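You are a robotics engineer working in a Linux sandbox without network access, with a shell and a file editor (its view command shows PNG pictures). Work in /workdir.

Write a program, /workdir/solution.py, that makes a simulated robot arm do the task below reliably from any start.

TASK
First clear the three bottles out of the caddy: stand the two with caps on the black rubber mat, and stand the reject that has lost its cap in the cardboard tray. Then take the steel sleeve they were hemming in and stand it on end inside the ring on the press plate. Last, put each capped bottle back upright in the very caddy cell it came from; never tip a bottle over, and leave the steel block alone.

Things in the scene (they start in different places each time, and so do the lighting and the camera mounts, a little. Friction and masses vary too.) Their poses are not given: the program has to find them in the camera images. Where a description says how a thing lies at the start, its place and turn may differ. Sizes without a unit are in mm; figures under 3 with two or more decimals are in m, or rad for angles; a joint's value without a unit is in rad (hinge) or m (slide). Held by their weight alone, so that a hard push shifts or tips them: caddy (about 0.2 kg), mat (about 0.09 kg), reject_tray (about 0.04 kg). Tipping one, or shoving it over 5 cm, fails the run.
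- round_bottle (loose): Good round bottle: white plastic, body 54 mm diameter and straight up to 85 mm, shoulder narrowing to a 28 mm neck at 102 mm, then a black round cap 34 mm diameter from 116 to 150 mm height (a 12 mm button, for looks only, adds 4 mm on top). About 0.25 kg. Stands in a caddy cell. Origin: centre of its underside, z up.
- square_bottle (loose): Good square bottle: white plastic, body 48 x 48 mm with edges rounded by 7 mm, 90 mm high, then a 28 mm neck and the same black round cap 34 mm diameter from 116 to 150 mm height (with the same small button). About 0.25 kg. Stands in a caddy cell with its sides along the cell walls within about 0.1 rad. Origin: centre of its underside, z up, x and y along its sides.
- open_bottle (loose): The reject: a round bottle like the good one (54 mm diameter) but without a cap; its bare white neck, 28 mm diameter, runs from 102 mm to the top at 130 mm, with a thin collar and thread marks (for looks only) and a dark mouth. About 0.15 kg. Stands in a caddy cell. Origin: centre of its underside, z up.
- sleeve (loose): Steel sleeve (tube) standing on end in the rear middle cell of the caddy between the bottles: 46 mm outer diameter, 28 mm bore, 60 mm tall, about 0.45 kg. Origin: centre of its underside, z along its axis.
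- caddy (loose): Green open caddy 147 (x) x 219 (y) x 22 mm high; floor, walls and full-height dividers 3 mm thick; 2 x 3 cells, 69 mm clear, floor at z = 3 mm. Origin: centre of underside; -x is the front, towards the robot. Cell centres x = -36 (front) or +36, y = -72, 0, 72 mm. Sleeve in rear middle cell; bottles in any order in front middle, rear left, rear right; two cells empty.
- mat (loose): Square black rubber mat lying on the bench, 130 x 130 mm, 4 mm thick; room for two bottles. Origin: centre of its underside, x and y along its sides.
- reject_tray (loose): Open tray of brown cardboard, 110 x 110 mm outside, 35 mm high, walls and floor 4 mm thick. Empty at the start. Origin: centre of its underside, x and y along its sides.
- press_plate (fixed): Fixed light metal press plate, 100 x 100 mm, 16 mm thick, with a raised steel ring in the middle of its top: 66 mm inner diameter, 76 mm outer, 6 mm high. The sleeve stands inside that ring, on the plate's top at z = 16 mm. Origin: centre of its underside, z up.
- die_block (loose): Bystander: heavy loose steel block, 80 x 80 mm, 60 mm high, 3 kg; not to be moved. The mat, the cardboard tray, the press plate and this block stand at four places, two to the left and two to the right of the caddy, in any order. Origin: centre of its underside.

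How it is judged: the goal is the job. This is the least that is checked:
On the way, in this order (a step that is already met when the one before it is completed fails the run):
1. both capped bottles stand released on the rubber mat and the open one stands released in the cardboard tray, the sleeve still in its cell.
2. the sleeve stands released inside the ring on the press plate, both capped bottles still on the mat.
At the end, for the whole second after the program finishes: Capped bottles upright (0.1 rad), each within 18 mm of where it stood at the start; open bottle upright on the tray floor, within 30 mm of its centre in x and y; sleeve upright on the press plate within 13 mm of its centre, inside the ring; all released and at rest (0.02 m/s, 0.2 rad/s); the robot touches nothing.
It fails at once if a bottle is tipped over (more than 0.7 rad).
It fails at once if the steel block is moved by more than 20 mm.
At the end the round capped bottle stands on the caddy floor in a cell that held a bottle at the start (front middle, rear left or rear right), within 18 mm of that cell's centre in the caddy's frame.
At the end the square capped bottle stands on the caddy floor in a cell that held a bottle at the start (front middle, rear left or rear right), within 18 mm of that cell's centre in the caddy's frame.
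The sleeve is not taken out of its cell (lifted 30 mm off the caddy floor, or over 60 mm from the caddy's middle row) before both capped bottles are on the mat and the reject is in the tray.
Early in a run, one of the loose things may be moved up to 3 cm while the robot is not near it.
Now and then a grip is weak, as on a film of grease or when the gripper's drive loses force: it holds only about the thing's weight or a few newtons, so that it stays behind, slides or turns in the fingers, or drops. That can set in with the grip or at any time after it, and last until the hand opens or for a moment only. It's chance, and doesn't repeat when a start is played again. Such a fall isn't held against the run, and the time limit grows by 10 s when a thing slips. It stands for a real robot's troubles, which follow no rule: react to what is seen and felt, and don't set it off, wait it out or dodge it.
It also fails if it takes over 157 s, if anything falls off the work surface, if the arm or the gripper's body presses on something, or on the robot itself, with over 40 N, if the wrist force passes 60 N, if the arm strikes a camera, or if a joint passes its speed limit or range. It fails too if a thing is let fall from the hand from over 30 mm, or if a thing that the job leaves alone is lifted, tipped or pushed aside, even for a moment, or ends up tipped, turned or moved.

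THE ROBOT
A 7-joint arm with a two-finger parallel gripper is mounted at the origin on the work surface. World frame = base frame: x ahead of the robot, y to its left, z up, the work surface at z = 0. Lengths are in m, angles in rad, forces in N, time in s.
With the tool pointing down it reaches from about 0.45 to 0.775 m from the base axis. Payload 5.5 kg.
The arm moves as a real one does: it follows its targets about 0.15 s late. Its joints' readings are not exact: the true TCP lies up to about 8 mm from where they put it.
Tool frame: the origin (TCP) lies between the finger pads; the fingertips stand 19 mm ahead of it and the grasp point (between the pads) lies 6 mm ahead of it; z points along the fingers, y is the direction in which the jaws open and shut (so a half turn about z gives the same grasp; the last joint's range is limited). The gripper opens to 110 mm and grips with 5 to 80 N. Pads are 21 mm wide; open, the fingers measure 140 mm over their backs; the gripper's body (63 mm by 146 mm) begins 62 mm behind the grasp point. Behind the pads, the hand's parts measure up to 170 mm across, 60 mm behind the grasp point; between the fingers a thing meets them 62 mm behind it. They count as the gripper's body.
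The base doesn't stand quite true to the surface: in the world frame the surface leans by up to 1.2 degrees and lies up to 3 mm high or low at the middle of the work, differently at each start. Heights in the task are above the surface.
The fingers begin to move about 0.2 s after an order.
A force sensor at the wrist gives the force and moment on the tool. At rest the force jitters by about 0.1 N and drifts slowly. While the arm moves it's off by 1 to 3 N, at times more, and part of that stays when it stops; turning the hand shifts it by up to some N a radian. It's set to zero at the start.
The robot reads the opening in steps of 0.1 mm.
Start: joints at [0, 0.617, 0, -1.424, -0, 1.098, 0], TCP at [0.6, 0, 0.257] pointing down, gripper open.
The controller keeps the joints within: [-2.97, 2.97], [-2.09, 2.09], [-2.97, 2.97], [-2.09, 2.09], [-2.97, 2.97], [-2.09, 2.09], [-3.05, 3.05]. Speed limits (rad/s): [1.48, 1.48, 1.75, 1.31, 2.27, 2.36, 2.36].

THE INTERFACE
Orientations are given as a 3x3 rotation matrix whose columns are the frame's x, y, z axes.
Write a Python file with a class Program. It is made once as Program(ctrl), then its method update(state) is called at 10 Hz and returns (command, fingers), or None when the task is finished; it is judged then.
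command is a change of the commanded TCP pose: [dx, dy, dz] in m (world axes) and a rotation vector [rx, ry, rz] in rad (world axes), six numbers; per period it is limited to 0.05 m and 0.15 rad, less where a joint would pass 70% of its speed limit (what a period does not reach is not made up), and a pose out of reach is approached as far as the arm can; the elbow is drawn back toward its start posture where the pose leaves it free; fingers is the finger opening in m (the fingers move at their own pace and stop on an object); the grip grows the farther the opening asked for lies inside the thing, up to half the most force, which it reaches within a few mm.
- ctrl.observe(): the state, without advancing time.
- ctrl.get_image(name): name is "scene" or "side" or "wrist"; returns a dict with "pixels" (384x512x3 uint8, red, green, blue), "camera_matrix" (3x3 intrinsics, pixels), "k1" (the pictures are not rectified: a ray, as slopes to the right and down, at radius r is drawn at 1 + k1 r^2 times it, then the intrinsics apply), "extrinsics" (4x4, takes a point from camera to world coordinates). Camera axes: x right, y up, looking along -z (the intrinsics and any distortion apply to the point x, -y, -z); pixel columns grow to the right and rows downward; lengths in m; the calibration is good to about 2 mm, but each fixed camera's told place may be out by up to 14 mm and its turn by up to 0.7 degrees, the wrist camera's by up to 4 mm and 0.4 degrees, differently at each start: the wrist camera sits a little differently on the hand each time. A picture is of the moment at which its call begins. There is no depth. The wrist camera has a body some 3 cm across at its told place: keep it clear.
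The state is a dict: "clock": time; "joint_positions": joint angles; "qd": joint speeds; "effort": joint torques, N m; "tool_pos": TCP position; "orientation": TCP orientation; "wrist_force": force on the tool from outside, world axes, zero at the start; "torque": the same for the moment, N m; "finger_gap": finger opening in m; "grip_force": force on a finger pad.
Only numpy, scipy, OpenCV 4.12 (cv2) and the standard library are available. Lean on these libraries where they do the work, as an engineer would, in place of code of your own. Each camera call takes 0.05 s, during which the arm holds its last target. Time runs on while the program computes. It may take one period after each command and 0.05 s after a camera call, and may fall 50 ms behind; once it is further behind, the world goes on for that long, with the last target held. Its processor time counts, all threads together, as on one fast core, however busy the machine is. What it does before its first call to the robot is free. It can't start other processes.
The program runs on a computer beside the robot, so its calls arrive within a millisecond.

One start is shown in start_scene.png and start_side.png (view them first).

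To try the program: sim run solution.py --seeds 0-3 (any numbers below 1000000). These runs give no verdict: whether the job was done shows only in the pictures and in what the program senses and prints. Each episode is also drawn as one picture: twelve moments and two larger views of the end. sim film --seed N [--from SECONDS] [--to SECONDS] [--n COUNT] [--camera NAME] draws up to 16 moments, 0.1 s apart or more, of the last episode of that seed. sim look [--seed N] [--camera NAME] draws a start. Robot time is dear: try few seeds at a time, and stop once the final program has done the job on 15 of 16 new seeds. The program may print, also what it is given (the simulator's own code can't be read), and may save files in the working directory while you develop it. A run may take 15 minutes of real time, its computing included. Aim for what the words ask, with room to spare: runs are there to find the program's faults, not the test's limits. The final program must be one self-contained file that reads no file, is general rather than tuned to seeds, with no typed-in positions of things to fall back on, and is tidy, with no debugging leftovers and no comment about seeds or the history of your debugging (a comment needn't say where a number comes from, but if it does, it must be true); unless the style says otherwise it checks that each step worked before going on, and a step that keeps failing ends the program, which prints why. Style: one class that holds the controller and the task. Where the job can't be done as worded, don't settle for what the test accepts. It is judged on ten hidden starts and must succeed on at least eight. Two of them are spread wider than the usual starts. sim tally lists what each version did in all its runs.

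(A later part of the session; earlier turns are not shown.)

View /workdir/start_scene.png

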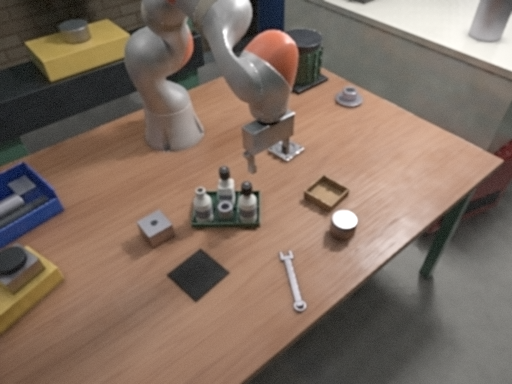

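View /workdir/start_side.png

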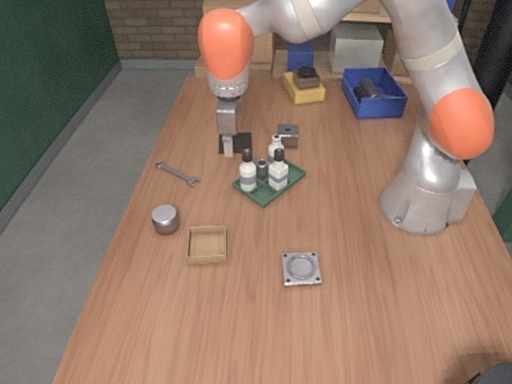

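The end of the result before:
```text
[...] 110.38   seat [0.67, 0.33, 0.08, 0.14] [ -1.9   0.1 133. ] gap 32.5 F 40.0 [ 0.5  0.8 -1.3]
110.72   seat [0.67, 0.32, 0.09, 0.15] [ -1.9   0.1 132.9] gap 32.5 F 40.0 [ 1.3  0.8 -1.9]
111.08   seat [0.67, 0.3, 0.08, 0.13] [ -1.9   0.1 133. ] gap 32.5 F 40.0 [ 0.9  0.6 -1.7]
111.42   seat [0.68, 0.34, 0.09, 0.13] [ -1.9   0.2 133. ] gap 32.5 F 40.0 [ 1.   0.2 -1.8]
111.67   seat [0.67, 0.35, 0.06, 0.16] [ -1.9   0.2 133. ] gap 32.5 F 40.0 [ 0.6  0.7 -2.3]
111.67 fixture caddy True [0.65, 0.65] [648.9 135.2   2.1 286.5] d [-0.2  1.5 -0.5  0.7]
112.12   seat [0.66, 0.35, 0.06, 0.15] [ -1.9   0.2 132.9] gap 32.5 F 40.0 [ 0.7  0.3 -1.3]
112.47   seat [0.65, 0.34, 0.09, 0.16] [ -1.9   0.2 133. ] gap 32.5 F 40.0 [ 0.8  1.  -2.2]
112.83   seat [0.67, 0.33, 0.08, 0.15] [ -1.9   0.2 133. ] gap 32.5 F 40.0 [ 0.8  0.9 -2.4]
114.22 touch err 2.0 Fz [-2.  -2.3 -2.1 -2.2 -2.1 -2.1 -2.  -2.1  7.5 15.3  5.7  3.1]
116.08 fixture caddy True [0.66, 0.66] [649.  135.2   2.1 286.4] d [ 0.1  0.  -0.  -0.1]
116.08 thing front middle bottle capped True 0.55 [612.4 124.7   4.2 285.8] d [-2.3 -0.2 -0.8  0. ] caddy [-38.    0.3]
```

View /workdir/pics/film_10_1.png

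```bash
cd /workdir; ls -la data pics
```

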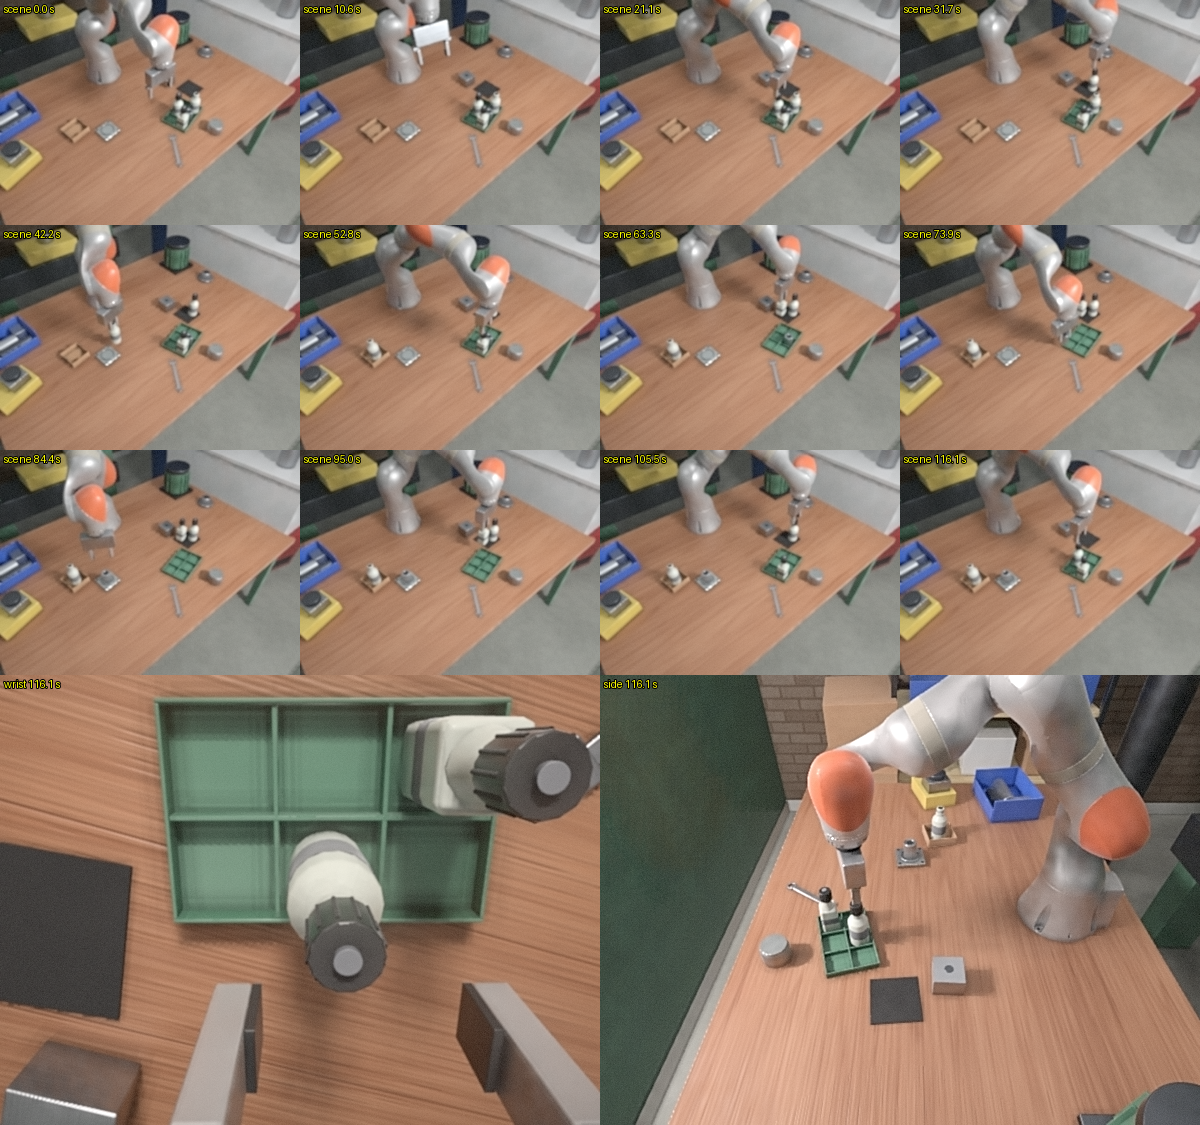

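```text
data:
total 95624
drwxr-xr-x 2 agent agent     4096 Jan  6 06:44 .
drwxr-xr-x 5 agent agent     4096 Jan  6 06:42 ..
-rw-r--r-- 1 agent agent  7124478 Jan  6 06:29 p0.pkl
-rw-r--r-- 1 agent agent 67108864 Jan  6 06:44 r1799217751.225.pkl
-rw-r--r-- 1 agent agent    15999 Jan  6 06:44 r1799217751.225.txt
-rw-r--r-- 1 agent agent  2953957 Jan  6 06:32 s1.pkl
-rw-r--r-- 1 agent agent  2953957 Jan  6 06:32 s2.pkl
-rw-r--r-- 1 agent agent  2953957 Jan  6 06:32 s3.pkl
-rw-r--r-- 1 agent agent  2953957 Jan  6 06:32 s4.pkl
-rw-r--r-- 1 agent agent  2953957 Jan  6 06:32 s5.pkl
-rw-r--r-- 1 agent agent  2953957 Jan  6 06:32 s6.pkl
-rw-r--r-- 1 agent agent  2953957 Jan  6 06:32 s7.pkl
-rw-r--r-- 1 agent agent  2953957 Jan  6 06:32 s8.pkl

pics:
total 18552
drwxr-xr-x 2 agent agent    4096 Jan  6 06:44 .
drwxr-xr-x 5 agent agent    4096 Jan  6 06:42 ..
-rw-r--r-- 1 agent agent 1867942 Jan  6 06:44 film_10_1.png
-rw-r--r-- 1 agent agent 1646468 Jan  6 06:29 film_1_0.png
-rw-r--r-- 1 agent agent 1698403 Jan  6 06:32 film_9_1.png
-rw-r--r-- 1 agent agent 1682348 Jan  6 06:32 film_9_2.png
-rw-r--r-- 1 agent agent 1681594 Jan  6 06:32 film_9_3.png
-rw-r--r-- 1 agent agent 1685045 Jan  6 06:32 film_9_4.png
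-rw-r--r-- 1 agent agent 1712589 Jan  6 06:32 film_9_5.png
-rw-r--r-- 1 agent agent 1733240 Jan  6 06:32 film_9_6.png
-rw-r--r-- 1 agent agent 1682673 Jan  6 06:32 film_9_7.png
-rw-r--r-- 1 agent agent 1675905 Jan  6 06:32 film_9_8.png
-rw-r--r-- 1 agent agent  266575 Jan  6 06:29 look_1.png
-rw-r--r-- 1 agent agent  264227 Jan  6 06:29 look_2.png
-rw-r--r-- 1 agent agent  272202 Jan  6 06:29 look_3.png
-rw-r--r-- 1 agent agent  273464 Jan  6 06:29 look_4.png
-rw-r--r-- 1 agent agent  270613 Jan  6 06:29 look_5.png
-rw-r--r-- 1 agent agent  266275 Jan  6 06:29 look_6.png
-rw-r--r-- 1 agent agent  267237 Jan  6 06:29 look_7.png
```

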